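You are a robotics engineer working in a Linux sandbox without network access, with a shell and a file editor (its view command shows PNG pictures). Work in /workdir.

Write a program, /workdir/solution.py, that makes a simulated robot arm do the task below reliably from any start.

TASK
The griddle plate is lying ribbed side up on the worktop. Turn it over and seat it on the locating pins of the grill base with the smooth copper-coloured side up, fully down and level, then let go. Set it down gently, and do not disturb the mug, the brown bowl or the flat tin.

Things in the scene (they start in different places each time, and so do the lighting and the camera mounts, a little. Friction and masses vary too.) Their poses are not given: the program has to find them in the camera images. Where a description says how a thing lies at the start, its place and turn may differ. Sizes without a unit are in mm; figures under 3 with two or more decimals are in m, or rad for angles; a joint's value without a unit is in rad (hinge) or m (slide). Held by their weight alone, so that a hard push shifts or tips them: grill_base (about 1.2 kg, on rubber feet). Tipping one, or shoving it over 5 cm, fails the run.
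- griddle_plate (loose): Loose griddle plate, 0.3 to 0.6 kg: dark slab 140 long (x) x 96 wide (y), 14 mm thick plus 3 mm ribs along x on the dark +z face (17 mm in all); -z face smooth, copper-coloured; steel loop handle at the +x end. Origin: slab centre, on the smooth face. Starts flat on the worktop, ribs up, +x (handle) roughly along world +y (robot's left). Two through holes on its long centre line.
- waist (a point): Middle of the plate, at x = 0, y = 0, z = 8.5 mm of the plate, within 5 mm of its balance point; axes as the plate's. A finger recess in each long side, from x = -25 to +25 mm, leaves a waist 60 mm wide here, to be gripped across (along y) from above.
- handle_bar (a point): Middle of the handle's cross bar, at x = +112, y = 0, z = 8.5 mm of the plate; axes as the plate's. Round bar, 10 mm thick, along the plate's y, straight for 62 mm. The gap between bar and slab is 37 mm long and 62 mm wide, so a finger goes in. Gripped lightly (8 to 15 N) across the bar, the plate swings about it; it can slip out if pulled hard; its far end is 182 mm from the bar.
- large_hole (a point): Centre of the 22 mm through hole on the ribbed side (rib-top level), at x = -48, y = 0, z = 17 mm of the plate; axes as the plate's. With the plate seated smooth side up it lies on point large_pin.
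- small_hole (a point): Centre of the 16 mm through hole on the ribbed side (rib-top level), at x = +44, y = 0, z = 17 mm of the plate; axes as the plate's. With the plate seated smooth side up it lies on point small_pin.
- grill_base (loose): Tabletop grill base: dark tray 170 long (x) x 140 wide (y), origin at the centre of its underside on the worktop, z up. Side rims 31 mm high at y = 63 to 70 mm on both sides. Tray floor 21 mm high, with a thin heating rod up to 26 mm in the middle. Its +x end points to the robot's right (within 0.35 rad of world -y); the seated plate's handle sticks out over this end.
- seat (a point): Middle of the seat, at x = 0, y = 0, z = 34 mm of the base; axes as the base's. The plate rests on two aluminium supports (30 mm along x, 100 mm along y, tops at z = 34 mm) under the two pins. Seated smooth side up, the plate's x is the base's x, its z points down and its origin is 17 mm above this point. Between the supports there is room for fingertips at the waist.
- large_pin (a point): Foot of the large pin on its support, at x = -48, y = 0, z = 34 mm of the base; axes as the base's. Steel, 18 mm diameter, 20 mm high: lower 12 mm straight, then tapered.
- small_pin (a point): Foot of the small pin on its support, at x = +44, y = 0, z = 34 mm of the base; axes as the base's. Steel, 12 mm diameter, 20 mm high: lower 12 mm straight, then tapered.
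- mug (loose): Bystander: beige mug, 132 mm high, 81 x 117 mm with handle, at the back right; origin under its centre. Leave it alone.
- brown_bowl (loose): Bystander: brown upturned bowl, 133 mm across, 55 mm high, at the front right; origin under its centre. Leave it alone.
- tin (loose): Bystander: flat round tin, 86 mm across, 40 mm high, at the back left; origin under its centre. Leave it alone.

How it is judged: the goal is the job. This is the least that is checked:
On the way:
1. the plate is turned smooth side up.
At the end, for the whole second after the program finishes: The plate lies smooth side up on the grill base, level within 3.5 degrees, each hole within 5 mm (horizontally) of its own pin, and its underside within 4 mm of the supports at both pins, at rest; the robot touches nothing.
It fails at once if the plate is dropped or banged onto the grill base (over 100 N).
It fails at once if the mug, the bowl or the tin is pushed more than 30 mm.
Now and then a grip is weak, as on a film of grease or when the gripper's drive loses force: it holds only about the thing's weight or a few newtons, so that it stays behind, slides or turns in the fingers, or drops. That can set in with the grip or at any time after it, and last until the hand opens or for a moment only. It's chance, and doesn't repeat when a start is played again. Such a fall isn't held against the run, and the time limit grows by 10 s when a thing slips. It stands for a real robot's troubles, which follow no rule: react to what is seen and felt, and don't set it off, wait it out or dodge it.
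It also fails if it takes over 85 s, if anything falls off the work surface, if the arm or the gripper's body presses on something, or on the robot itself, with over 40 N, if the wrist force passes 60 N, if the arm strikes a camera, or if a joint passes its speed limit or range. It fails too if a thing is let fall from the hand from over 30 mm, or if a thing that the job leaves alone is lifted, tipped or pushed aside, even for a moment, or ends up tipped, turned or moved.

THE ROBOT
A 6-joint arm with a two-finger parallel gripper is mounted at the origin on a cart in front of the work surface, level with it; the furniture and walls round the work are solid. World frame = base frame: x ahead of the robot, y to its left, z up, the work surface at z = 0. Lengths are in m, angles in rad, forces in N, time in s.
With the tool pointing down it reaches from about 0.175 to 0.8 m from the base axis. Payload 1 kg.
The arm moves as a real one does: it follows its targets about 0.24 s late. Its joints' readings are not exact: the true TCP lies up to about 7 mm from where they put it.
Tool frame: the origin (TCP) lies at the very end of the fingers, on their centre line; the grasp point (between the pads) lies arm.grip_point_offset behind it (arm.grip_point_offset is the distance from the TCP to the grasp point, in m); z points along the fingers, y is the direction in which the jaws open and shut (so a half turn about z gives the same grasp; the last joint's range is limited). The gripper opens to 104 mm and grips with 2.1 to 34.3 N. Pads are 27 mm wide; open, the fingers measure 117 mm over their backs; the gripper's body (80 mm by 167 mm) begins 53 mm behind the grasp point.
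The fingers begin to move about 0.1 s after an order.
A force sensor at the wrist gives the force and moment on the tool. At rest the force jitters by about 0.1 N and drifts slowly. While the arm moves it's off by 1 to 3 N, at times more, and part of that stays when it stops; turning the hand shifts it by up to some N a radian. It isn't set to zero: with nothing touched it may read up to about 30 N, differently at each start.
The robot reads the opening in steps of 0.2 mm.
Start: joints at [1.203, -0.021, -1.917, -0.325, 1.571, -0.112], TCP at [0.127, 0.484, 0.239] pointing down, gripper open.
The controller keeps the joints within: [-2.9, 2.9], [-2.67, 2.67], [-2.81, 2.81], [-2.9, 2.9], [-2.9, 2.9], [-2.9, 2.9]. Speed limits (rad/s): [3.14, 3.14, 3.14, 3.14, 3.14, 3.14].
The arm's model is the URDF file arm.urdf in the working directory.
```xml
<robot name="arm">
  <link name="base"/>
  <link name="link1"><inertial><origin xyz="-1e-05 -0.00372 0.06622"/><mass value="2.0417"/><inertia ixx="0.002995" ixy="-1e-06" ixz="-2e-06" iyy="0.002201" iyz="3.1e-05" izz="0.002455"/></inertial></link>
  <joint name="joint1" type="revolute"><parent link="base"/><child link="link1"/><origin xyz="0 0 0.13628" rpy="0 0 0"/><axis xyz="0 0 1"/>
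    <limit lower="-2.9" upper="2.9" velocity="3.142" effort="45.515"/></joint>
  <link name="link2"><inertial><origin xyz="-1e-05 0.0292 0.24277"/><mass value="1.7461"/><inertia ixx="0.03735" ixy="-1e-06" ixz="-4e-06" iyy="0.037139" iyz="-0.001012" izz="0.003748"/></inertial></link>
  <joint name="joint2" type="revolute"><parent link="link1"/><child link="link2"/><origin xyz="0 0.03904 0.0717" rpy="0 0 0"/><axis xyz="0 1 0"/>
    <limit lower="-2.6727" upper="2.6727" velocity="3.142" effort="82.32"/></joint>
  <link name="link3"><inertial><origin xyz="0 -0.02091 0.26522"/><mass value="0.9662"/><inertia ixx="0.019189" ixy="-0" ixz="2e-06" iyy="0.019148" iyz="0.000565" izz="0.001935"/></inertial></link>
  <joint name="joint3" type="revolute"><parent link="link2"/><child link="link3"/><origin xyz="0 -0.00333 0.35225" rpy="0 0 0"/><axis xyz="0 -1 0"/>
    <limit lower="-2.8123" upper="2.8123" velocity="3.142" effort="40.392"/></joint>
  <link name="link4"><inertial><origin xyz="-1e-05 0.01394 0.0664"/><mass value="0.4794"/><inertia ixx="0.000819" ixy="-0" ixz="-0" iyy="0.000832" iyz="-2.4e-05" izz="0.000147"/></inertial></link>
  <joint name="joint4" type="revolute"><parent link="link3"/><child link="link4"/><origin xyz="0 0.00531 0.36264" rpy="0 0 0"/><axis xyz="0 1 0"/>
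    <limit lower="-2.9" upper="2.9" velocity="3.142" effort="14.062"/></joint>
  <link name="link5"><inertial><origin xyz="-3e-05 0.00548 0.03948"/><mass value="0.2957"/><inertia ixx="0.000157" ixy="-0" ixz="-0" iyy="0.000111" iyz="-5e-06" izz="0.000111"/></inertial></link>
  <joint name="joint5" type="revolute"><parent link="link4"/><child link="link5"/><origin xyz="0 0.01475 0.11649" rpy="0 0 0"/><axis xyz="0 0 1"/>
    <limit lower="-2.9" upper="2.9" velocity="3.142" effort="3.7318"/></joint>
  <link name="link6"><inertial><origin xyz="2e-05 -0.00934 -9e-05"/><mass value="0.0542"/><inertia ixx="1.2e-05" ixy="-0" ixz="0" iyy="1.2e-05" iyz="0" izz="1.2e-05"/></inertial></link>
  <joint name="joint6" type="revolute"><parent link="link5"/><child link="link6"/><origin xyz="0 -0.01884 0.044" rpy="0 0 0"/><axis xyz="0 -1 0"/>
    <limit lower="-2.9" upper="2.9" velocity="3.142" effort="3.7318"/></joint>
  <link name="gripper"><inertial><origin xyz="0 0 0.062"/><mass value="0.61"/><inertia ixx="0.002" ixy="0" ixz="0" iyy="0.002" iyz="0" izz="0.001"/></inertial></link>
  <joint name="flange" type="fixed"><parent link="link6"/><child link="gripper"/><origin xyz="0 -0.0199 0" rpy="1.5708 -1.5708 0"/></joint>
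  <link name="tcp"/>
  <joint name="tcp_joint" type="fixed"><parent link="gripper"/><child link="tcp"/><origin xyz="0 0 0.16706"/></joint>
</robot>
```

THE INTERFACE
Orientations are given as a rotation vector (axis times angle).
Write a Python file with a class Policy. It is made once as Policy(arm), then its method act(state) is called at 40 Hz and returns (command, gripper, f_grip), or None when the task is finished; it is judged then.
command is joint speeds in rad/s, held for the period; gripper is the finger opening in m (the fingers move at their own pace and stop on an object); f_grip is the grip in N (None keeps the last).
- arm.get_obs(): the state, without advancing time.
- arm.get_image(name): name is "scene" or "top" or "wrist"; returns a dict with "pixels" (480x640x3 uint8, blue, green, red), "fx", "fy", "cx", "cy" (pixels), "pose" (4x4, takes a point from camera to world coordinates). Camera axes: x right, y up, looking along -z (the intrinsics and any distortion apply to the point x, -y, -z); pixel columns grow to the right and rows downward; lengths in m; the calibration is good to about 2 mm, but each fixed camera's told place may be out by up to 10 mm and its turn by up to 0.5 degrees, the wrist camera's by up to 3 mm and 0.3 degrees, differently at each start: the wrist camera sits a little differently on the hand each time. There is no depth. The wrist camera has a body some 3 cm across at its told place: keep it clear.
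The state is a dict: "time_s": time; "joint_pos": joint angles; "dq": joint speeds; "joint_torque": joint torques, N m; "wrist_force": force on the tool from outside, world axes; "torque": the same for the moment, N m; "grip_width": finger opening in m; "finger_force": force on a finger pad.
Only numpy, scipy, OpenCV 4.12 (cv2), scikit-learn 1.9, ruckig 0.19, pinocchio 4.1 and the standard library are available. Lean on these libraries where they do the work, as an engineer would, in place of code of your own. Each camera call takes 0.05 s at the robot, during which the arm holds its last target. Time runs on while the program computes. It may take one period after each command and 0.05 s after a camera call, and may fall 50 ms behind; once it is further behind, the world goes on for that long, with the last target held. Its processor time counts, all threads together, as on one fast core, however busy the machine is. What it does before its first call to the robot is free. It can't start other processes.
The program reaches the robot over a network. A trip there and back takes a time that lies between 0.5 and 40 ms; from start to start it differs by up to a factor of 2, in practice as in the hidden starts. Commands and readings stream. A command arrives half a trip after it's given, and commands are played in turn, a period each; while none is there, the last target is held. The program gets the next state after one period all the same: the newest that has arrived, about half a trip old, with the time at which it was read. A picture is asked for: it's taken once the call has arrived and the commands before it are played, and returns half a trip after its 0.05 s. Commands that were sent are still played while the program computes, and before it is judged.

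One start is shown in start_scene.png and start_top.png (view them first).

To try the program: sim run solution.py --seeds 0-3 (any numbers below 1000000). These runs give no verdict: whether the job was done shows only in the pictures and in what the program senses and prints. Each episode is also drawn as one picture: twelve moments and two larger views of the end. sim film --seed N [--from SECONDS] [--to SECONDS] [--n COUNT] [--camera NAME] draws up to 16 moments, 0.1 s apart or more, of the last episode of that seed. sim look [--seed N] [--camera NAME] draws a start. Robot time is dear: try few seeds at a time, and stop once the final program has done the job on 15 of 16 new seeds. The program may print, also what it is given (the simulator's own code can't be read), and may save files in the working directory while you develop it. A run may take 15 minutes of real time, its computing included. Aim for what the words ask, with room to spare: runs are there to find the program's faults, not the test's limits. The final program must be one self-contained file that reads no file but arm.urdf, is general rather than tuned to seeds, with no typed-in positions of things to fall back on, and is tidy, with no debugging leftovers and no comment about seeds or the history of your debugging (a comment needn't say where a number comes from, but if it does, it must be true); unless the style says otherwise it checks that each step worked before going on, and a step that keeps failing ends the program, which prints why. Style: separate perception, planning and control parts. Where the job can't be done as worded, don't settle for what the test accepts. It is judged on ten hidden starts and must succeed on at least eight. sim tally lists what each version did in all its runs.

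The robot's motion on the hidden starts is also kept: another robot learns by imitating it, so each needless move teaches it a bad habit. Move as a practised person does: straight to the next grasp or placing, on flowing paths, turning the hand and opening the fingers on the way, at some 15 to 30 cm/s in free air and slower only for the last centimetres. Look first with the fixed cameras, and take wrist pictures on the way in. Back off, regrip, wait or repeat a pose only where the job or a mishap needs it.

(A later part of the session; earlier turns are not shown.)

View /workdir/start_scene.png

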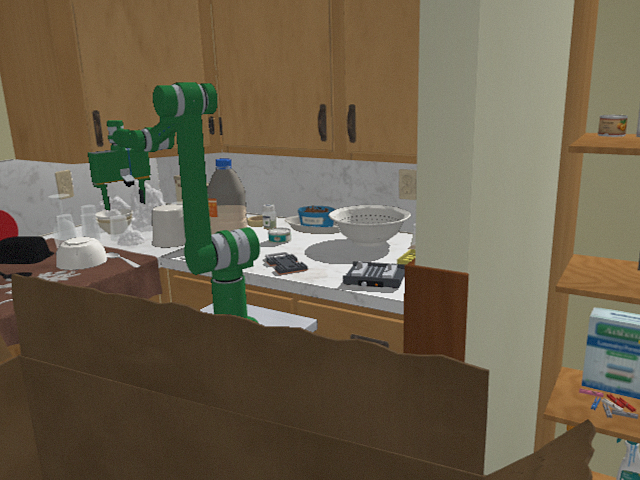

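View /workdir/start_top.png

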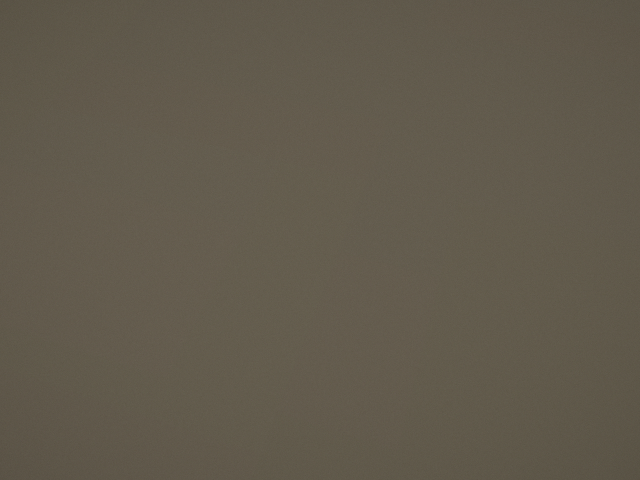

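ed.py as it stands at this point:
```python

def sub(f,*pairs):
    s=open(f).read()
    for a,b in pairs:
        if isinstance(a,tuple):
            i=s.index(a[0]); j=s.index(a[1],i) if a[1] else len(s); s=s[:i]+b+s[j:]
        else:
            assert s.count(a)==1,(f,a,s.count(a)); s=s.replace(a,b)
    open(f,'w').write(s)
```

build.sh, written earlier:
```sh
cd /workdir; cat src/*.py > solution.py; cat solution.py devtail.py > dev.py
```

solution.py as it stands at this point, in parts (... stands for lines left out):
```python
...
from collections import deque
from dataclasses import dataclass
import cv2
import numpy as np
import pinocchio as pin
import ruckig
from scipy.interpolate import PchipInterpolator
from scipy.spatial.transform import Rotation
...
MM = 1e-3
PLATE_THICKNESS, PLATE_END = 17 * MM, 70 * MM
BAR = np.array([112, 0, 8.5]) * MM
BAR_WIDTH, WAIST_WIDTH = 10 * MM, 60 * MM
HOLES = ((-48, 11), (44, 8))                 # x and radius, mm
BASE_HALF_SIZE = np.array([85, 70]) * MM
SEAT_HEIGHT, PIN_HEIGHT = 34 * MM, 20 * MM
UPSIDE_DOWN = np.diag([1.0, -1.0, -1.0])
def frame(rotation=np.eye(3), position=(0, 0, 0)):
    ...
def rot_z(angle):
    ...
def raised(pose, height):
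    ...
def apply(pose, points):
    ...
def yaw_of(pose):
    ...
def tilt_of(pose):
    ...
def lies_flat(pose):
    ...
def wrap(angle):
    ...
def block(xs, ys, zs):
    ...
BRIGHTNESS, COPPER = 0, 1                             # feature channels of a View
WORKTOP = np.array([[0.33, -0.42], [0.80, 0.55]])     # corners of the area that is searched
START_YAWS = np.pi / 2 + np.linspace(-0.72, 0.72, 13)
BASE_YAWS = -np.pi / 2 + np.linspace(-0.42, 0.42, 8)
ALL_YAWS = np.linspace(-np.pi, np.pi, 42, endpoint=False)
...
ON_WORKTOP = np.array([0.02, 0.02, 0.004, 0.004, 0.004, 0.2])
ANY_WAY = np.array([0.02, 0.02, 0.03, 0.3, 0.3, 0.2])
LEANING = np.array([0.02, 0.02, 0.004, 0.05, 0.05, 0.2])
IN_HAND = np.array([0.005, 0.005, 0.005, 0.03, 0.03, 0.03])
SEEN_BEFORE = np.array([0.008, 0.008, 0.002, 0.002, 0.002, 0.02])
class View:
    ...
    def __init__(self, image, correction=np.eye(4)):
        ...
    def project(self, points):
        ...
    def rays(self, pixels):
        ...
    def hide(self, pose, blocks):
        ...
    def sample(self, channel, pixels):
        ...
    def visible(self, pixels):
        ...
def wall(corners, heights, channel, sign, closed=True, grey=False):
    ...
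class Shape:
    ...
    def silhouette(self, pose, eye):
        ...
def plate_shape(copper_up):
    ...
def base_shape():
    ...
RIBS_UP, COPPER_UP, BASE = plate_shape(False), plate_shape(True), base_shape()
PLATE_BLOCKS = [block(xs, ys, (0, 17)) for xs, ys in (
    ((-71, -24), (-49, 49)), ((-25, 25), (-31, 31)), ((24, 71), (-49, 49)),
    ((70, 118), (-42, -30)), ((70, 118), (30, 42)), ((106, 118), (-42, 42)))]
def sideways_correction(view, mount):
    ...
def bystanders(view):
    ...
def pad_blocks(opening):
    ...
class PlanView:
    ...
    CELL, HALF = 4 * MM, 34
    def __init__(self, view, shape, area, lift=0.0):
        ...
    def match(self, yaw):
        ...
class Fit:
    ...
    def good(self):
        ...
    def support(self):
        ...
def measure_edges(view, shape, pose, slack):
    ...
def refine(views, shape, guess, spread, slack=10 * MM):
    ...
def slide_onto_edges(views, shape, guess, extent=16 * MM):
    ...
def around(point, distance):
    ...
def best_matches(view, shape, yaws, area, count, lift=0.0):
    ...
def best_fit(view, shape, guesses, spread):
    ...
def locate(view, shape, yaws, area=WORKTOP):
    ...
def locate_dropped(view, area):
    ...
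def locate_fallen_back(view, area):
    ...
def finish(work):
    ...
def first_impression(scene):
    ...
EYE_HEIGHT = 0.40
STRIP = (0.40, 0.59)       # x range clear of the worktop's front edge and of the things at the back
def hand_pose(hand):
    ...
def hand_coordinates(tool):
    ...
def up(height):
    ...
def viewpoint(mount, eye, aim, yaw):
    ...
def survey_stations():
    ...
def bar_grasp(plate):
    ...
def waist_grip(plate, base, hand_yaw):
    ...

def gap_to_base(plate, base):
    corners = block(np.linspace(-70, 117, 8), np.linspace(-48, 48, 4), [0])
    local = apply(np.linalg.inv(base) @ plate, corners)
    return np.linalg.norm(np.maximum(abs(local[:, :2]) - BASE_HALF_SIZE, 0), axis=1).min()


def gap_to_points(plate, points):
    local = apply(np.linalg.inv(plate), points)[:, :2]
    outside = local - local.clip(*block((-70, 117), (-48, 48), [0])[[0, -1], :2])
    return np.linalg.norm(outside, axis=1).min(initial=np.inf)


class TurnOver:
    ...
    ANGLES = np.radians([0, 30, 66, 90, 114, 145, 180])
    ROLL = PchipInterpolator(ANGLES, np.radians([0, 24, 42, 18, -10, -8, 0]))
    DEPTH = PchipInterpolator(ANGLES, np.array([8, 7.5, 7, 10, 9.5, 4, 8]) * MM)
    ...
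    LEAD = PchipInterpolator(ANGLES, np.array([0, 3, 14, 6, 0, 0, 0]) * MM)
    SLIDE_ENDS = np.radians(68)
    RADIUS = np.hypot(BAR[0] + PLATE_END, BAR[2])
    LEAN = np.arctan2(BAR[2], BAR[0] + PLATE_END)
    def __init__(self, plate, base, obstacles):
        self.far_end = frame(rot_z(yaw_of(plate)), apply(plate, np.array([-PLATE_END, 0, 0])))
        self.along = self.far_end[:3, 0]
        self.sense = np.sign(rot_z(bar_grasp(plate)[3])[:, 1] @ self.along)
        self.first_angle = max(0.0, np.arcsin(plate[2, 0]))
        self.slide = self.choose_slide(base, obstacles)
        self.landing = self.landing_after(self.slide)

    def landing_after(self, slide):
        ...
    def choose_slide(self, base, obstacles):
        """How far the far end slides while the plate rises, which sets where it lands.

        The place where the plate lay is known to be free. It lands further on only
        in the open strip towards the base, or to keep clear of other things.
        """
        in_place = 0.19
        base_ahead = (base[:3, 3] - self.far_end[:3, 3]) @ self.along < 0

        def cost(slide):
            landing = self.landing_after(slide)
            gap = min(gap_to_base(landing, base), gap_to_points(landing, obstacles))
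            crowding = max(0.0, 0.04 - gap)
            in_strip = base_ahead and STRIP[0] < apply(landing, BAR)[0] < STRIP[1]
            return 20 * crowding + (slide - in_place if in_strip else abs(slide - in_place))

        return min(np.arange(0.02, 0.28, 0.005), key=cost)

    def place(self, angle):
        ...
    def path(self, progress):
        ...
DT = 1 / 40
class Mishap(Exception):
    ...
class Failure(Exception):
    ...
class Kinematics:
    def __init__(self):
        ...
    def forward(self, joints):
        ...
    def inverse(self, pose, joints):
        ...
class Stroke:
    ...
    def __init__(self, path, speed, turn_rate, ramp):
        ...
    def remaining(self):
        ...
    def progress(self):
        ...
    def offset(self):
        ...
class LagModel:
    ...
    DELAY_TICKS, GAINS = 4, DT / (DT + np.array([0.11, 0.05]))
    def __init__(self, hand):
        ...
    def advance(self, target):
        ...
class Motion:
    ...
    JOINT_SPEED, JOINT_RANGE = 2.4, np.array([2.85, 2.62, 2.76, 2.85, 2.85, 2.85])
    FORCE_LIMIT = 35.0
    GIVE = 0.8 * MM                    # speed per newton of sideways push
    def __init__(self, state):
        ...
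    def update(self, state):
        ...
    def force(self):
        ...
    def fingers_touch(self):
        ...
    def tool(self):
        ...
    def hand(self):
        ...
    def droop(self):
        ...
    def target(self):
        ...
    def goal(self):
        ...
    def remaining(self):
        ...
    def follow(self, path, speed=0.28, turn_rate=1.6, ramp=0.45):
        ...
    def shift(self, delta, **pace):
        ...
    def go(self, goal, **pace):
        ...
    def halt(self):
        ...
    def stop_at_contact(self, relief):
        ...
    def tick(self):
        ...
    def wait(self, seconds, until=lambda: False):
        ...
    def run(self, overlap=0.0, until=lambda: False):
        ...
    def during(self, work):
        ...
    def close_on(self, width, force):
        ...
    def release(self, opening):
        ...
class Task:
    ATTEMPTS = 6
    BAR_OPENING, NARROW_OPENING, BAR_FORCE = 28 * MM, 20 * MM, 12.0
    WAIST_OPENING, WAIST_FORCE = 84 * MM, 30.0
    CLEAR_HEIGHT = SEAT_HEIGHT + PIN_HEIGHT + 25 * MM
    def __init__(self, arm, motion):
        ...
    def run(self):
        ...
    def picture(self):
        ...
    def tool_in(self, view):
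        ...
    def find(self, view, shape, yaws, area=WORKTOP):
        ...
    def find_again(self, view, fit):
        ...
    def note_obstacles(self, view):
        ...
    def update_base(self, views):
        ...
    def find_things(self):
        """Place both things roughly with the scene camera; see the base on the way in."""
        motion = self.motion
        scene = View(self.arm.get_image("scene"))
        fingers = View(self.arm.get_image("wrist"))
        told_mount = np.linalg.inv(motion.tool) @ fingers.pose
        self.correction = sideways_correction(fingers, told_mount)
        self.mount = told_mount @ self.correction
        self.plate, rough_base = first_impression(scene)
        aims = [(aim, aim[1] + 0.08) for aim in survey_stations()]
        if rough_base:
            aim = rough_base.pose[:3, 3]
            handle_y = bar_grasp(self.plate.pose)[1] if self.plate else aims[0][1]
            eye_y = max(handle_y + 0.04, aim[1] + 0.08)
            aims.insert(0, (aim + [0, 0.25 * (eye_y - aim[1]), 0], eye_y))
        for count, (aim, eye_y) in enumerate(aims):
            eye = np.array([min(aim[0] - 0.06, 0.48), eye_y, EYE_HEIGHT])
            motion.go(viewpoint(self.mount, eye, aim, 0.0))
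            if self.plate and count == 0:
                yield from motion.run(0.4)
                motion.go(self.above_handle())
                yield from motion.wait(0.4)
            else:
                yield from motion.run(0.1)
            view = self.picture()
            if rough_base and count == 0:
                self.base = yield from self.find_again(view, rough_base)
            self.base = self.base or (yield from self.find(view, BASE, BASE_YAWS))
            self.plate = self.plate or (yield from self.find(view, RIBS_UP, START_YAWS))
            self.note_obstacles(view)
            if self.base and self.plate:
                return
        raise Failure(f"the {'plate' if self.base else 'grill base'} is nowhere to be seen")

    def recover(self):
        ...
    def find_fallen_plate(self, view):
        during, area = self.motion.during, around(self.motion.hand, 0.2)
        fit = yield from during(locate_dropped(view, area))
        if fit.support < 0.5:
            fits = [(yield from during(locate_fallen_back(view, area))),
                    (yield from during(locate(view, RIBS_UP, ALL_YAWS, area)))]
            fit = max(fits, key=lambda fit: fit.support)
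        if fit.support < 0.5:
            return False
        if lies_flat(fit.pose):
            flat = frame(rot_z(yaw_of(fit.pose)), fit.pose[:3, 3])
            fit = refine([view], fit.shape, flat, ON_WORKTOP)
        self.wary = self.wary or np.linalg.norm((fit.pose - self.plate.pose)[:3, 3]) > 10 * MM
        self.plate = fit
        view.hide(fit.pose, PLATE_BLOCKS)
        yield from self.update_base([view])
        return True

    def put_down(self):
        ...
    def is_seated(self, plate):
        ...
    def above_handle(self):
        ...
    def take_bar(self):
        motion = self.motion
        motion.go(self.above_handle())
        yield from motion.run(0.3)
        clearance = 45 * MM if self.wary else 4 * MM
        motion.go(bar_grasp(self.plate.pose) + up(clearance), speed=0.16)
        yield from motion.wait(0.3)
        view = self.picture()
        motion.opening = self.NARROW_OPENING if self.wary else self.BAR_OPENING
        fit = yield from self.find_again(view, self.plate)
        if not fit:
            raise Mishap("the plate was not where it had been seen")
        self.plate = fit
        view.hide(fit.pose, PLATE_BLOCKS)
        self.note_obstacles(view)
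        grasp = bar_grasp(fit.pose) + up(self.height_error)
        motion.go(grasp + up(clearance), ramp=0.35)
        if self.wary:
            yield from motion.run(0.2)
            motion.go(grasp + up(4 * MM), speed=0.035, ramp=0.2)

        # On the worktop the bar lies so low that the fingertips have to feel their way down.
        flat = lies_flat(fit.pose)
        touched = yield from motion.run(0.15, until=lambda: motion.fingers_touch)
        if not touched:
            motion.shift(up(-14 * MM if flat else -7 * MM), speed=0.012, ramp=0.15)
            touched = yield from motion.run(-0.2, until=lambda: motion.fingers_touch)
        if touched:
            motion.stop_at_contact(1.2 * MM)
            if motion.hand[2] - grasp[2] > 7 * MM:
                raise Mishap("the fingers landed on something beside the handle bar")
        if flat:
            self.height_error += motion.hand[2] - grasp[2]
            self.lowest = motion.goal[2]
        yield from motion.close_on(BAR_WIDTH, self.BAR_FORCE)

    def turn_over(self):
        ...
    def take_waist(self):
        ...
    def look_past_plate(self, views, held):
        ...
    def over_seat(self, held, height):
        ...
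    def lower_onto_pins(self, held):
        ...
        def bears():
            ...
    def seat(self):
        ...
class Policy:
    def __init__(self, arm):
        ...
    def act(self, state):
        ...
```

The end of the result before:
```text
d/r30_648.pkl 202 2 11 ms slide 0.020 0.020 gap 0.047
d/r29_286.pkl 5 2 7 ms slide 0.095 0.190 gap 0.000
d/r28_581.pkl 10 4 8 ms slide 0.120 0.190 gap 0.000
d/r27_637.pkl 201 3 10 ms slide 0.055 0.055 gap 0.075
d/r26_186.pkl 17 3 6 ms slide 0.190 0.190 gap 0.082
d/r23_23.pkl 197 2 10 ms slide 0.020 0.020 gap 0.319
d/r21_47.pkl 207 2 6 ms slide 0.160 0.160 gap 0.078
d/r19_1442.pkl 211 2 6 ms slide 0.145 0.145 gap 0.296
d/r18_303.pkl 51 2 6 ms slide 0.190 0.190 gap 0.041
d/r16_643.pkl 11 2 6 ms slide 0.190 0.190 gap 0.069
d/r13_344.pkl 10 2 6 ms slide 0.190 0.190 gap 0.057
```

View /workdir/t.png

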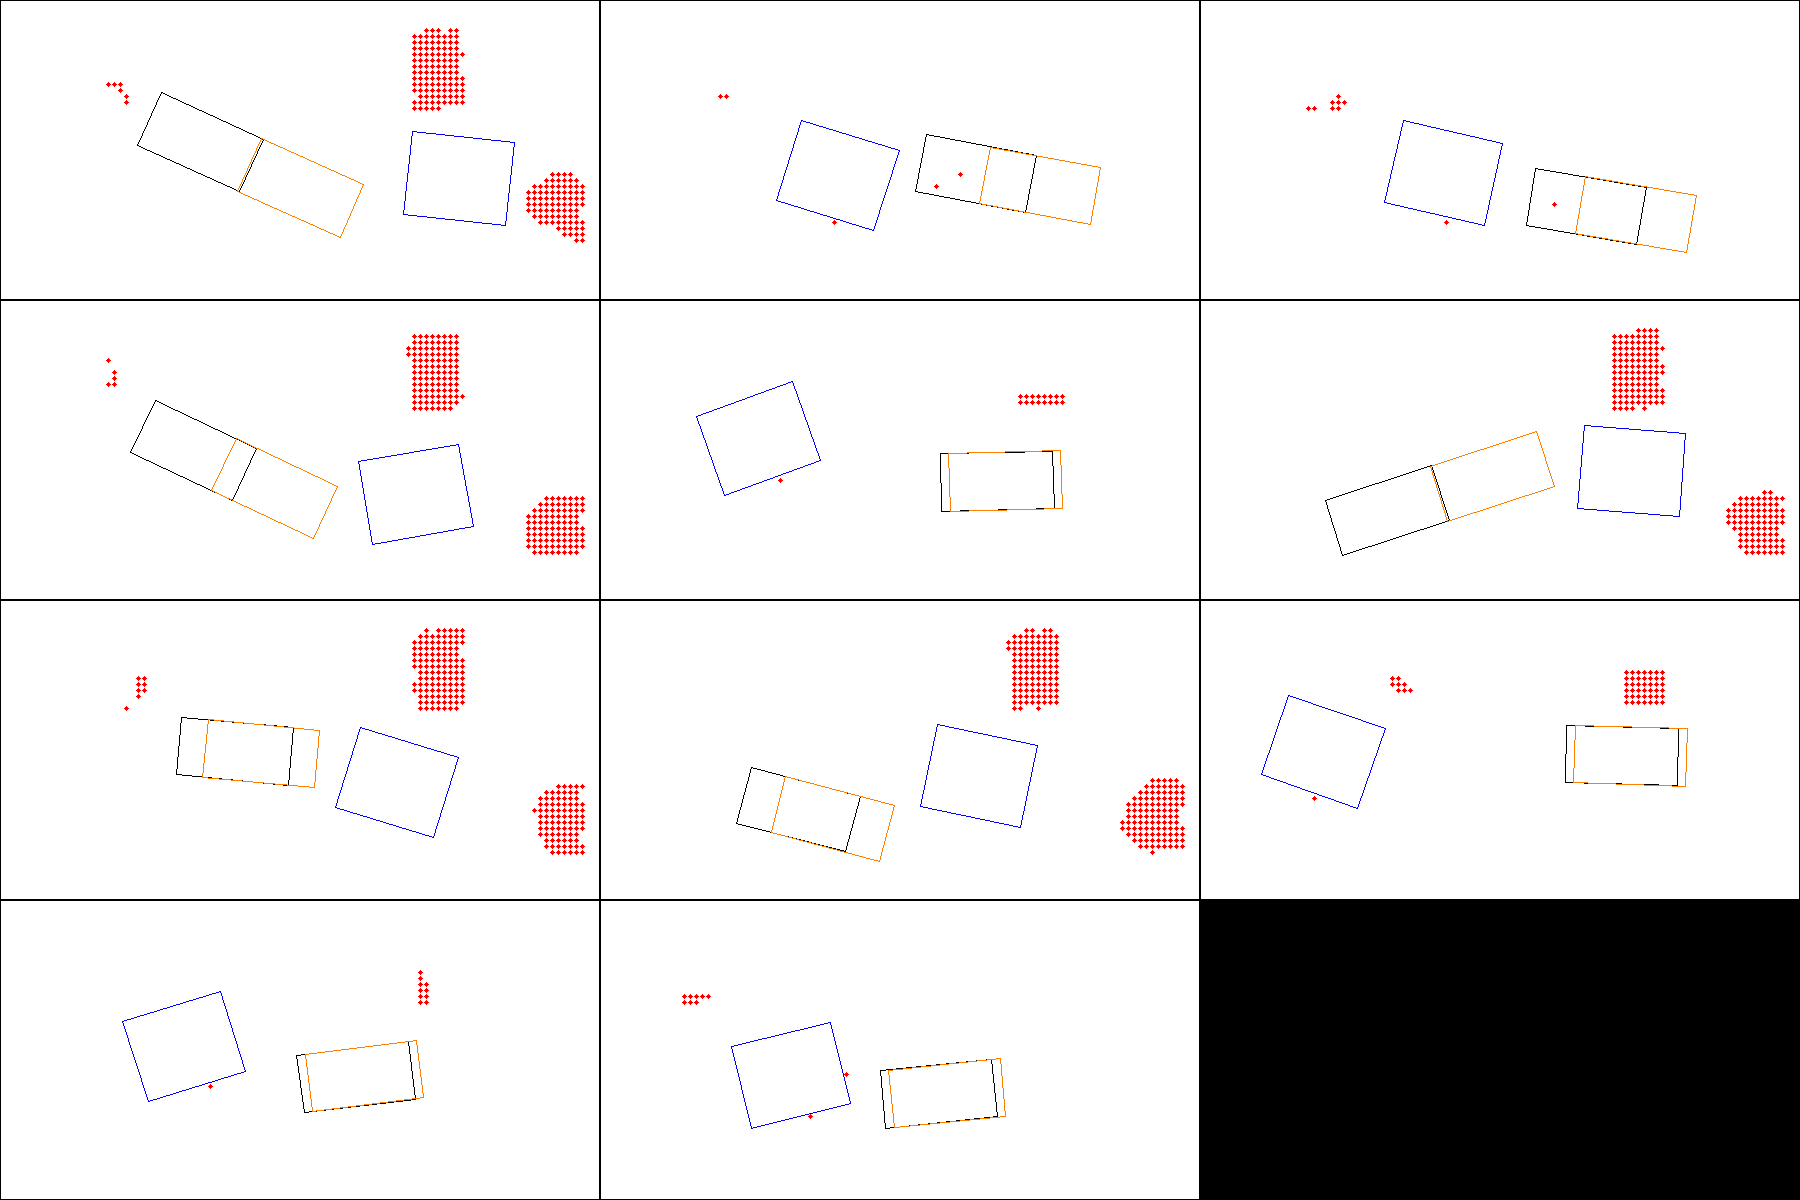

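```bash
cd /workdir; python3 - <<'E'
from ed import sub
sub('src/c_plan.py',
('''            gap = min(gap_to_base(landing, base), gap_to_points(landing, obstacles))
            crowding = max(0.0, 0.04 - gap)
            in_strip = base_ahead and STRIP[0] < apply(landing, BAR)[0] < STRIP[1]
''','''            crowding = max(0.0, 0.04 - gap_to_base(landing, base))
            in_strip = (base_ahead and STRIP[0] < apply(landing, BAR)[0] < STRIP[1]
                        and np.all(gaps_to_points(landing, obstacles) > 0.04))
'''),
('in the open strip towards the base, or to keep clear of other things.','where the strip towards the base is open, or to keep clear of the base.'),
('def gap_to_points','def gaps_to_points'),('.min(initial=np.inf)',''),
('self.choose_slide(base, obstacles)','self.choose_slide(base, obstacles[gaps_to_points(plate, obstacles) > 0.02])'))
sub('src/e_task.py',('        view.hide(fit.pose, PLATE_BLOCKS)\n        self.note_obstacles','        self.note_obstacles'))
E
sh build.sh; sed -n '/^# ---* planning/,$p' solution.py; awk 'length>100' solution.py
```

```text
# ---------------------------------------------------------------- planning
# The hand's place is given as x, y, z, yaw, pitch, roll. With no turn the
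# fingers point down, the jaws open along y and the camera is on the +x side.

EYE_HEIGHT = 0.40
STRIP = (0.40, 0.59)       # x range clear of the worktop's front edge and of the things at the back


def hand_pose(hand):
    return frame(Rotation.from_euler("ZYX", hand[3:]).as_matrix() @ UPSIDE_DOWN, hand[:3])


def hand_coordinates(tool):
    return np.r_[tool[:3, 3], Rotation.from_matrix(tool[:3, :3] @ UPSIDE_DOWN).as_euler("ZYX")]


def up(height):
    return np.array([0, 0, height, 0, 0, 0])


def viewpoint(mount, eye, aim, yaw):
    """Hand place that puts the wrist camera at eye and points it at aim."""
    level = rot_z(yaw) @ UPSIDE_DOWN
    swing = Rotation.align_vectors(aim - eye, level @ -mount[:3, 2])[0]
    rotation = swing.as_matrix() @ level
    return hand_coordinates(frame(rotation, eye - rotation @ mount[:3, 3]))


def survey_stations():
    """Points to look at, from left to right, that cover the worktop."""
    (x0, y0), (x1, y1) = WORKTOP
    return [np.array([(x0 + x1) / 2, y, 0]) for y in np.linspace(y1 - 0.22, y0 + 0.22, 3)]


def bar_grasp(plate):
    """Fingertips astride the handle bar, level with the surface under it."""
    yaw = wrap(yaw_of(plate) - np.pi / 2)
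    if abs(yaw) > np.pi / 2:
        yaw = wrap(yaw + np.pi)
    return np.r_[apply(plate, BAR) - [0, 0, BAR[2]], yaw, 0, 0]


def waist_grip(plate, base, hand_yaw):
    """Tool pose in the plate's frame for the grip across the waist.

    Of the two ways round, take the one that the hand is already near, or else
    the one with the camera in front on the way to the base.
    """
    alignment = np.cos(hand_yaw - yaw_of(plate))
    towards_base = (base[:3, 3] - plate[:3, 3]) @ base[:3, 0]
    side = 0.0 if (alignment if abs(alignment) > 0.7 else towards_base) > 0 else np.pi
    if abs(wrap(yaw_of(plate) + side - np.arctan2(plate[1, 3], plate[0, 3]))) > 2.6:
        side += np.pi
    return frame(rot_z(side) @ UPSIDE_DOWN, (0, 0, 0))


def gap_to_base(plate, base):
    corners = block(np.linspace(-70, 117, 8), np.linspace(-48, 48, 4), [0])
    local = apply(np.linalg.inv(base) @ plate, corners)
    return np.linalg.norm(np.maximum(abs(local[:, :2]) - BASE_HALF_SIZE, 0), axis=1).min()


def gaps_to_points(plate, points):
    local = apply(np.linalg.inv(plate), points)[:, :2]
    outside = local - local.clip(*block((-70, 117), (-48, 48), [0])[[0, -1], :2])
    return np.linalg.norm(outside, axis=1)


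class TurnOver:
    """The hand's path that walks the plate over its far end, which stays on the worktop.

    While the plate turns between the pads, the round bar rolls along them by its
    radius per radian, the way it is loaded: out of the hand while it hangs. So
    the hand rolls along with the rising plate, and rolls back while it bears on
    the standing plate, which takes the bar in deep enough for the way down.
    """
    ANGLES = np.radians([0, 30, 66, 90, 114, 145, 180])
    ROLL = PchipInterpolator(ANGLES, np.radians([0, 24, 42, 18, -10, -8, 0]))
    DEPTH = PchipInterpolator(ANGLES, np.array([8, 7.5, 7, 10, 9.5, 4, 8]) * MM)
    # The arm gives under the load, so the far end trails; the hand leads by that much.
    LEAD = PchipInterpolator(ANGLES, np.array([0, 3, 14, 6, 0, 0, 0]) * MM)
    SLIDE_ENDS = np.radians(68)
    RADIUS = np.hypot(BAR[0] + PLATE_END, BAR[2])
    LEAN = np.arctan2(BAR[2], BAR[0] + PLATE_END)

    def __init__(self, plate, base, obstacles):
        self.far_end = frame(rot_z(yaw_of(plate)), apply(plate, np.array([-PLATE_END, 0, 0])))
        self.along = self.far_end[:3, 0]
        self.sense = np.sign(rot_z(bar_grasp(plate)[3])[:, 1] @ self.along)
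        self.first_angle = max(0.0, np.arcsin(plate[2, 0]))
        self.slide = self.choose_slide(base, obstacles[gaps_to_points(plate, obstacles) > 0.02])
        self.landing = self.landing_after(self.slide)

    def landing_after(self, slide):
        return self.far_end @ frame(rot_z(np.pi), (slide - PLATE_THICKNESS - PLATE_END, 0, 0))

    def choose_slide(self, base, obstacles):
        """How far the far end slides while the plate rises, which sets where it lands.

        The place where the plate lay is known to be free. It lands further on only
        where the strip towards the base is open, or to keep clear of the base.
        """
        in_place = 0.19
        base_ahead = (base[:3, 3] - self.far_end[:3, 3]) @ self.along < 0

        def cost(slide):
            landing = self.landing_after(slide)
            crowding = max(0.0, 0.04 - gap_to_base(landing, base))
            in_strip = (base_ahead and STRIP[0] < apply(landing, BAR)[0] < STRIP[1]
                        and np.all(gaps_to_points(landing, obstacles) > 0.04))
            return 20 * crowding + (slide - in_place if in_strip else abs(slide - in_place))

        return min(np.arange(0.02, 0.28, 0.005), key=cost)

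    def place(self, angle):
        if angle < np.pi / 2:
            pivot, bearing = 0.0, angle + self.LEAN
        else:
            pivot, bearing = -PLATE_THICKNESS, angle - self.LEAN
        share = np.clip((angle - self.first_angle) / (self.SLIDE_ENDS - self.first_angle), 0, 1)
        pivot += self.slide * share ** 2 * (3 - 2 * share) + self.LEAD(angle)
        roll = self.ROLL(angle) - self.ROLL(self.first_angle) * (1 - share)
        depth = self.DEPTH(angle)
        ahead = pivot + self.RADIUS * np.cos(bearing) + depth * np.sin(roll)
        height = self.RADIUS * np.sin(bearing) - depth * np.cos(roll)
        return np.r_[ahead * self.along[:2], height, 0, 0, self.sense * roll]

    def path(self, progress):
        first = self.first_angle
        return self.place(first + progress * (np.pi - first)) - self.place(first)


# ----------------------------------------------------------------- control

DT = 1 / 40


class Mishap(Exception):
    """A step went wrong; the job may go on after a fresh look."""


class Failure(Exception):
    """The job cannot be finished."""


class Kinematics:
    def __init__(self):
        self.model = pin.buildModelFromUrdf("arm.urdf")
        self.data = self.model.createData()
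        self.tcp = self.model.getFrameId("tcp")

    def forward(self, joints):
        pin.framesForwardKinematics(self.model, self.data, joints)
        return self.data.oMf[self.tcp].homogeneous

    def inverse(self, pose, joints):
        for _ in range(3):
            now = self.forward(joints)
            error = np.r_[pose[:3, 3] - now[:3, 3], pin.log3(pose[:3, :3] @ now[:3, :3].T)]
            jacobian = pin.computeFrameJacobian(self.model, self.data, joints, self.tcp,
                                                pin.LOCAL_WORLD_ALIGNED)
            joints = joints + jacobian.T @ np.linalg.solve(
                jacobian @ jacobian.T + 1e-5 * np.eye(6), error)
        return joints


class Stroke:
    """A smooth rest-to-rest displacement of the hand along path(0..1)."""

    def __init__(self, path, speed, turn_rate, ramp):
        steps = np.diff([path(u) for u in np.linspace(0, 1, 17)], axis=0)
        length, turn = (np.linalg.norm(part, axis=1).sum() for part in (steps[:, :3], steps[:, 3:]))
        rate = 1 / max(length / speed, turn / turn_rate, 1e-3)
        request = ruckig.InputParameter(1)
        request.current_position, request.target_position = [0.0], [1.0]
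        request.max_velocity, request.max_acceleration = [rate], [2 * rate / ramp]
        request.max_jerk = [4 * rate / ramp ** 2]
        self.timing = ruckig.Trajectory(1)
        ruckig.Ruckig(1).calculate(request, self.timing)
        self.path, self.clock = path, 0.0

    @property
    def remaining(self):
        return self.timing.duration - self.clock

    @property
    def progress(self):
        return self.timing.at_time(min(self.clock, self.timing.duration))[0][0]

    def offset(self):
        return self.path(self.progress)


class LagModel:
    """Where the hand would be if the arm followed its targets late but exactly."""
    DELAY_TICKS, GAINS = 4, DT / (DT + np.array([0.11, 0.05]))

    def __init__(self, hand):
        self.queue = deque([hand] * self.DELAY_TICKS, maxlen=self.DELAY_TICKS)
        self.stage = self.hand = hand

    def advance(self, target):
        self.queue.append(target)
        self.stage = self.stage + self.GAINS[0] * (self.queue[0] - self.stage)
        self.hand = self.hand + self.GAINS[1] * (self.stage - self.hand)


class Motion:
    """Drives the hand along overlapping strokes, which add up to one flowing path.

    Methods that take time are generators of robot commands.
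    """
    JOINT_SPEED, JOINT_RANGE = 2.4, np.array([2.85, 2.62, 2.76, 2.85, 2.85, 2.85])
    FORCE_LIMIT = 35.0
    GIVE = 0.8 * MM                    # speed per newton of sideways push

    def __init__(self, state):
        self.kinematics = Kinematics()
        self.state = state
        self.joints = np.array(state["joint_pos"])
        self.free_force = self.force
        self.anchor = self.hand
        self.lag = LagModel(self.anchor)
        self.strokes = []
        self.opening, self.grip = state["grip_width"], 10.0
        self.held_width = None
        self.guarded = True
        self.neutral_force = None      # if set, the hand gives way sideways to other forces

    def update(self, state):
        for _ in range(round((state["time_s"] - self.state["time_s"]) / DT)):
            self.lag.advance(self.target)
        self.state = state

    @property
    def force(self):
        return np.array(self.state["wrist_force"])

    @property
    def fingers_touch(self):
        return self.state["finger_force"] > 0.3

    @property
    def tool(self):
        return self.kinematics.forward(np.array(self.state["joint_pos"]))

    @property
    def hand(self):
        return hand_coordinates(self.tool)

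    @property
    def droop(self):
        """How far the hand is off its targets, lag aside."""
        return self.hand - self.lag.hand

    @property
    def target(self):
        return self.anchor + sum(stroke.offset() for stroke in self.strokes)

    @property
    def goal(self):
        return self.anchor + sum(stroke.path(1.0) for stroke in self.strokes)

    @property
    def remaining(self):
        return max((stroke.remaining for stroke in self.strokes), default=0.0)

    def follow(self, path, speed=0.28, turn_rate=1.6, ramp=0.45):
        self.strokes.append(Stroke(path, speed, turn_rate, ramp))

    def shift(self, delta, **pace):
        self.follow(lambda u: u * delta, **pace)

    def go(self, goal, **pace):
        self.shift(goal - self.goal, **pace)

    def halt(self):
        self.anchor, self.strokes = self.target, []

    def stop_at_contact(self, relief):
        """Take back the part of the descent that the arm has not yet carried out."""
        self.halt()
        self.shift(up(max(0.0, self.lag.hand[2] + relief - self.anchor[2])), speed=0.1, ramp=0.05)

    def tick(self):
        if self.held_width and self.state["grip_width"] < 0.5 * self.held_width:
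            self.held_width = None
            raise Mishap("the plate slipped out of the hand")
        if self.guarded and np.linalg.norm(self.force - self.free_force) > self.FORCE_LIMIT:
            raise Mishap("the hand ran into something")
        if self.neutral_force is not None:
            push = (self.force - self.neutral_force)[:2]
            self.anchor = self.anchor + np.r_[self.GIVE * DT * (push - push.clip(-3, 3)), 0, 0, 0, 0]
        for stroke in self.strokes:
            stroke.clock += DT
        self.anchor = self.anchor + sum(s.path(1.0) for s in self.strokes if s.remaining <= 0)
        self.strokes = [s for s in self.strokes if s.remaining > 0]
        wanted = self.kinematics.inverse(hand_pose(self.target), self.joints)
        if np.any(abs(wanted) > self.JOINT_RANGE):
            raise Failure("the hand would have to go beyond the arm's reach")
        speeds = (wanted - self.joints) / DT
        speeds /= max(1.0, abs(speeds).max() / self.JOINT_SPEED)
        self.joints = self.joints + speeds * DT
        yield speeds, self.opening, self.grip

    def wait(self, seconds, until=lambda: False):
        """Let time pass; returns whether the condition cut it short."""
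        for _ in range(round(seconds / DT)):
            if until():
                return True
            yield from self.tick()
        return False

    def run(self, overlap=0.0, until=lambda: False):
        """Play the strokes until overlap seconds before their end (after it, if negative)."""
        return (yield from self.wait(self.remaining - overlap, until))

    def during(self, work):
        """Keep moving while a generator does its pieces of work; returns its result."""
        while True:
            try:
                next(work)
            except StopIteration as done:
                return done.value
            yield from self.tick()

    def close_on(self, width, force):
        self.opening, self.grip = 0.0, force
        yield from self.wait(0.2)
        yield from self.wait(0.6, until=lambda: self.state["grip_width"] < width + 1.5 * MM)
        yield from self.wait(0.1)
        if abs(self.state["grip_width"] - width) > 3 * MM:
            raise Mishap("the fingers did not close on the plate as expected")
        self.held_width = width

    def release(self, opening):
        self.held_width, self.opening = None, opening
        yield from self.wait(0.2)


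# -------------------------------------------------------------------- task

class Task:
    ATTEMPTS = 6
    BAR_OPENING, NARROW_OPENING, BAR_FORCE = 28 * MM, 20 * MM, 12.0
    WAIST_OPENING, WAIST_FORCE = 84 * MM, 30.0
    CLEAR_HEIGHT = SEAT_HEIGHT + PIN_HEIGHT + 25 * MM

    def __init__(self, arm, motion):
        self.arm, self.motion = arm, motion
        self.plate = self.base = None      # Fits
        self.obstacles = np.empty((0, 3))
        self.mount = None                  # wrist camera in the tool frame
        self.correction = None             # of the wrist camera's told pose
        self.wary = False                  # a fallen plate may lie close to other things
        self.height_error = 0.0            # heights as felt less heights as seen
        self.lowest = 0.0                  # target height at which the fingertips clear the worktop

    def run(self):
        try:
            yield from self.find_things()
            for _ in range(self.ATTEMPTS):
                try:
                    if self.plate.shape is RIBS_UP:
                        yield from self.turn_over()
                    yield from self.seat()
                    print("The plate is seated.")
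                    return
                except Mishap as mishap:
                    print(f"At {self.motion.state['time_s']:.1f} s {mishap}.")
                    yield from self.recover()
                    if self.is_seated(self.plate):
                        print("The plate is seated.")
                        return
            raise Failure(f"the plate is not seated after {self.ATTEMPTS} attempts")
        except (Failure, Mishap) as reason:
            print(f"Giving up: {reason}.")

    # Looking

    def picture(self):
        view = View(self.arm.get_image("wrist"), self.correction)
        view.hide(self.tool_in(view), pad_blocks(self.motion.state["grip_width"]))
        return view

    def tool_in(self, view):
        return view.pose @ np.linalg.inv(self.mount)

    def find(self, view, shape, yaws, area=WORKTOP):
        fit = yield from self.motion.during(locate(view, shape, yaws, area))
        return fit if fit.good else None

    def find_again(self, view, fit):
        if not lies_flat(fit.pose):
            again = refine([view], fit.shape, fit.pose, LEANING, slack=7 * MM)
            return again if again.good else None
        yaws = yaw_of(fit.pose) + np.linspace(-0.2, 0.2, 5)
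        return (yield from self.find(view, fit.shape, yaws, area=around(fit.pose[:, 3], 0.06)))

    def note_obstacles(self, view):
        self.obstacles = np.vstack([self.obstacles, bystanders(view)])

    def update_base(self, views):
        """Correct the base's pose from pictures in which the plate may hide most of it."""
        guess = slide_onto_edges(views, BASE, self.base.pose)
        yield from self.motion.tick()
        base = refine(views, BASE, guess, SEEN_BEFORE, slack=4 * MM)
        if base.matched > 0.5 and base.seen > 0.1:
            self.base = base

    def find_things(self):
        """Place both things roughly with the scene camera; see the base on the way in."""
        motion = self.motion
        scene = View(self.arm.get_image("scene"))
        fingers = View(self.arm.get_image("wrist"))
        told_mount = np.linalg.inv(motion.tool) @ fingers.pose
        self.correction = sideways_correction(fingers, told_mount)
        self.mount = told_mount @ self.correction
        self.plate, rough_base = first_impression(scene)
        aims = [(aim, aim[1] + 0.08) for aim in survey_stations()]
        if rough_base:
            aim = rough_base.pose[:3, 3]
            handle_y = bar_grasp(self.plate.pose)[1] if self.plate else aims[0][1]
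            eye_y = max(handle_y + 0.04, aim[1] + 0.08)
            aims.insert(0, (aim + [0, 0.25 * (eye_y - aim[1]), 0], eye_y))
        for count, (aim, eye_y) in enumerate(aims):
            eye = np.array([min(aim[0] - 0.06, 0.48), eye_y, EYE_HEIGHT])
            motion.go(viewpoint(self.mount, eye, aim, 0.0))
            if self.plate and count == 0:
                yield from motion.run(0.4)
                motion.go(self.above_handle())
                yield from motion.wait(0.4)
            else:
                yield from motion.run(0.1)
            view = self.picture()
            if rough_base and count == 0:
                self.base = yield from self.find_again(view, rough_base)
            self.base = self.base or (yield from self.find(view, BASE, BASE_YAWS))
            self.plate = self.plate or (yield from self.find(view, RIBS_UP, START_YAWS))
            self.note_obstacles(view)
            if self.base and self.plate:
                return
        raise Failure(f"the {'plate' if self.base else 'grill base'} is nowhere to be seen")

    def recover(self):
        """Free the hand, back off upwards and find out how the things lie now."""
        motion = self.motion
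        motion.guarded, motion.neutral_force = False, None
        motion.stop_at_contact(0.0)
        if motion.held_width:
            yield from self.put_down()
        narrow = motion.state["grip_width"] < self.BAR_OPENING + 5 * MM
        yield from motion.release(self.BAR_OPENING if narrow else self.WAIST_OPENING)
        yaw = motion.goal[3]
        motion.go(np.r_[motion.goal[:2] + rot_z(yaw)[:2, 0] * 0.03, 0.25, yaw, 0, 0])
        yield from motion.run(0.45)
        motion.guarded, motion.opening = True, 0.1
        for aim in [None, *survey_stations()]:
            if aim is not None:
                motion.go(viewpoint(self.mount, aim + [-0.06, 0, EYE_HEIGHT], aim, 0.0))
            yield from motion.run(-0.1)
            if (yield from self.find_fallen_plate(self.picture())):
                return
        raise Failure("the plate is nowhere to be seen")

    def find_fallen_plate(self, view):
        during, area = self.motion.during, around(self.motion.hand, 0.2)
        fit = yield from during(locate_dropped(view, area))
        if fit.support < 0.5:
            fits = [(yield from during(locate_fallen_back(view, area))),
                    (yield from during(locate(view, RIBS_UP, ALL_YAWS, area)))]
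            fit = max(fits, key=lambda fit: fit.support)
        if fit.support < 0.5:
            return False
        if lies_flat(fit.pose):
            flat = frame(rot_z(yaw_of(fit.pose)), fit.pose[:3, 3])
            fit = refine([view], fit.shape, flat, ON_WORKTOP)
        self.wary = self.wary or np.linalg.norm((fit.pose - self.plate.pose)[:3, 3]) > 10 * MM
        self.plate = fit
        view.hide(fit.pose, PLATE_BLOCKS)
        yield from self.update_base([view])
        return True

    def put_down(self):
        """Lower the held plate straight down until it bears on something."""
        motion = self.motion
        free_force = motion.force
        if free_force[2] - motion.free_force[2] > 10.0:
            return
        motion.shift(up(self.base.pose[2, 3] + self.height_error - motion.goal[2]), speed=0.04)
        try:
            yield from motion.run(-0.2, until=lambda: motion.force[2] - free_force[2] > 8.0)
        except Mishap:
            pass
        motion.stop_at_contact(0.0)

    def is_seated(self, plate):
        error = np.linalg.inv(raised(self.base.pose, SEAT_HEIGHT)) @ plate.pose
        return (plate.shape is COPPER_UP and plate.good and tilt_of(error) < np.radians(3)
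                and abs(error[2, 3]) < 6 * MM and np.hypot(*error[:2, 3]) < 10 * MM
                and abs(yaw_of(error)) < 0.1)

    # Turning the plate over

    def above_handle(self):
        """A place from which the camera looks along the plate."""
        grasp = bar_grasp(self.plate.pose)
        sense = np.sign(rot_z(grasp[3])[:, 1] @ self.plate.pose[:3, 0])
        return grasp + [0, 0, 0.16, 0, 0, -0.22 * sense]

    def take_bar(self):
        motion = self.motion
        motion.go(self.above_handle())
        yield from motion.run(0.3)
        clearance = 45 * MM if self.wary else 4 * MM
        motion.go(bar_grasp(self.plate.pose) + up(clearance), speed=0.16)
        yield from motion.wait(0.3)
        view = self.picture()
        motion.opening = self.NARROW_OPENING if self.wary else self.BAR_OPENING
        fit = yield from self.find_again(view, self.plate)
        if not fit:
            raise Mishap("the plate was not where it had been seen")
        self.plate = fit
        self.note_obstacles(view)
        grasp = bar_grasp(fit.pose) + up(self.height_error)
        motion.go(grasp + up(clearance), ramp=0.35)
        if self.wary:
            yield from motion.run(0.2)
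            motion.go(grasp + up(4 * MM), speed=0.035, ramp=0.2)

        # On the worktop the bar lies so low that the fingertips have to feel their way down.
        flat = lies_flat(fit.pose)
        touched = yield from motion.run(0.15, until=lambda: motion.fingers_touch)
        if not touched:
            motion.shift(up(-14 * MM if flat else -7 * MM), speed=0.012, ramp=0.15)
            touched = yield from motion.run(-0.2, until=lambda: motion.fingers_touch)
        if touched:
            motion.stop_at_contact(1.2 * MM)
            if motion.hand[2] - grasp[2] > 7 * MM:
                raise Mishap("the fingers landed on something beside the handle bar")
        if flat:
            self.height_error += motion.hand[2] - grasp[2]
            self.lowest = motion.goal[2]
        yield from motion.close_on(BAR_WIDTH, self.BAR_FORCE)

    def turn_over(self):
        motion = self.motion
        yield from self.take_bar()
        self.wary = False
        plan = TurnOver(self.plate.pose, self.base.pose, self.obstacles)
        motion.follow(plan.path, speed=0.18, ramp=0.55)
        motion.shift(up(self.lowest - motion.goal[2]), ramp=1.0)
        yield from motion.run(-0.15)
        yield from motion.release(self.BAR_OPENING)
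        self.plate = Fit(COPPER_UP, plan.landing, 1.0, 1.0)
        motion.shift(up(self.CLEAR_HEIGHT + 10 * MM), ramp=0.35)
        yield from motion.wait(0.25)

    # Seating the plate

    def take_waist(self):
        """Grip the plate across its waist; returns its pose in the tool frame."""
        motion = self.motion
        grip = waist_grip(self.plate.pose, self.base.pose, motion.goal[3])
        motion.go(hand_coordinates(self.plate.pose @ raised(grip, self.CLEAR_HEIGHT + 10 * MM)))
        yield from motion.wait(0.15)
        motion.opening = self.WAIST_OPENING
        yield from motion.run(0.05)
        fit = yield from self.find_again(self.picture(), self.plate)
        if not fit:
            raise Mishap("the plate was not lying copper side up where it should")
        self.plate = fit
        if lies_flat(fit.pose):
            self.base.pose[2, 3] = fit.pose[2, 3]
        grasp = hand_coordinates(fit.pose @ grip) + up(self.height_error)
        above = hand_coordinates(fit.pose @ raised(grip, self.CLEAR_HEIGHT + 10 * MM))
        motion.go(above, ramp=0.3)
        motion.go(grasp, speed=0.05 if self.wary else 0.15)
        if (yield from motion.run(-0.15, until=lambda: motion.fingers_touch)):
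            motion.stop_at_contact(1 * MM)
            if motion.hand[2] - grasp[2] > 10 * MM:
                raise Mishap("the fingers landed on something beside the waist")
        yield from motion.close_on(WAIST_WIDTH, self.WAIST_FORCE)
        return np.linalg.inv(raised(motion.tool, -self.height_error)) @ fit.pose

    def look_past_plate(self, views, held):
        """Measure the held plate and the base in one picture; returns the new held pose."""
        motion = self.motion
        view = self.picture()
        tool = self.tool_in(view)
        plate = refine([view], COPPER_UP, tool @ held, IN_HAND)
        if not plate.good:
            yield from motion.tick()
            plate = refine([view], COPPER_UP, tool @ held, ANY_WAY, slack=20 * MM)
        if not plate.good:
            raise Mishap("the plate moved in the fingers")
        held = np.linalg.inv(tool) @ plate.pose
        view.hide(plate.pose, PLATE_BLOCKS)
        views.append(view)
        yield from motion.tick()
        yield from self.update_base(views)
        return held

    def over_seat(self, held, height):
        return hand_coordinates(raised(self.base.pose, SEAT_HEIGHT + height) @ np.linalg.inv(held))

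    def lower_onto_pins(self, held):
        """Lower until the plate bears on something; returns its height over the seat."""
        motion = self.motion
        free_force, seat_level = motion.force, self.over_seat(held, 0.0)[2]

        def bears():
            height = motion.hand[2] - seat_level
            return motion.force[2] - free_force[2] > np.interp(height, [2 * MM, 8 * MM], [5, 14])

        motion.neutral_force = free_force
        motion.shift(up(seat_level + 3 * MM - motion.goal[2]), speed=0.032, ramp=0.25)
        if not (yield from motion.run(0.2, until=bears)):
            motion.shift(up(-10 * MM), speed=0.014, ramp=0.2)
            yield from motion.run(-0.2, until=bears)
        motion.neutral_force = None
        motion.stop_at_contact(0.0)
        return motion.hand[2] - seat_level

    def seat(self):
        motion = self.motion
        held = yield from self.take_waist()
        carry, hover = self.CLEAR_HEIGHT - SEAT_HEIGHT, PIN_HEIGHT + 9 * MM
        on_base = gap_to_base(self.plate.pose, self.base.pose) < 20 * MM
        motion.shift(up(max(self.over_seat(held, carry)[2] - motion.goal[2], 30 * MM)))
        yield from motion.run(0.15 if on_base else 0.4)
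        motion.go(self.over_seat(held, carry), speed=0.25)
        yield from motion.run(0.2)

        views = []
        held = yield from self.look_past_plate(views, held)
        motion.go(self.over_seat(held, hover), ramp=0.3)
        for _ in range(3):
            yield from motion.run(-0.1)
            held = yield from self.look_past_plate(views, held)
            motion.go(self.over_seat(held, hover) - motion.droop * [1, 1, 0, 1, 0, 0], ramp=0.25)
            if (yield from self.lower_onto_pins(held)) < 6 * MM:
                break
            print("The holes missed the pins.")
            motion.go(self.over_seat(held, hover), speed=0.1)
            views = []
        else:
            raise Mishap("the plate would not go down on the pins")

        yield from motion.release(self.WAIST_OPENING - 6 * MM)
        motion.shift(up(0.09))
        yield from motion.run(-0.1)
        seat = raised(self.base.pose, SEAT_HEIGHT)
        if not self.is_seated(refine([self.picture()], COPPER_UP, seat, ANY_WAY)):
            raise Mishap("the plate did not stay down on its seat")


class Policy:
    def __init__(self, arm):
        self.arm = arm
        self.motion = self.commands = None

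    def act(self, state):
        if self.motion is None:
            self.motion = Motion(state)
            self.commands = Task(self.arm, self.motion).run()
        self.motion.update(state)
        return next(self.commands, None)
        return np.c_[(pixels - self.centre) / self.focal, -np.ones(len(pixels))] @ self.pose[:3, :3].T
        slopes = np.stack([view.project(points + MM * axis) - pixels for axis in np.eye(3)[:2]]) / MM
            self.anchor = self.anchor + np.r_[self.GIVE * DT * (push - push.clip(-3, 3)), 0, 0, 0, 0]
```

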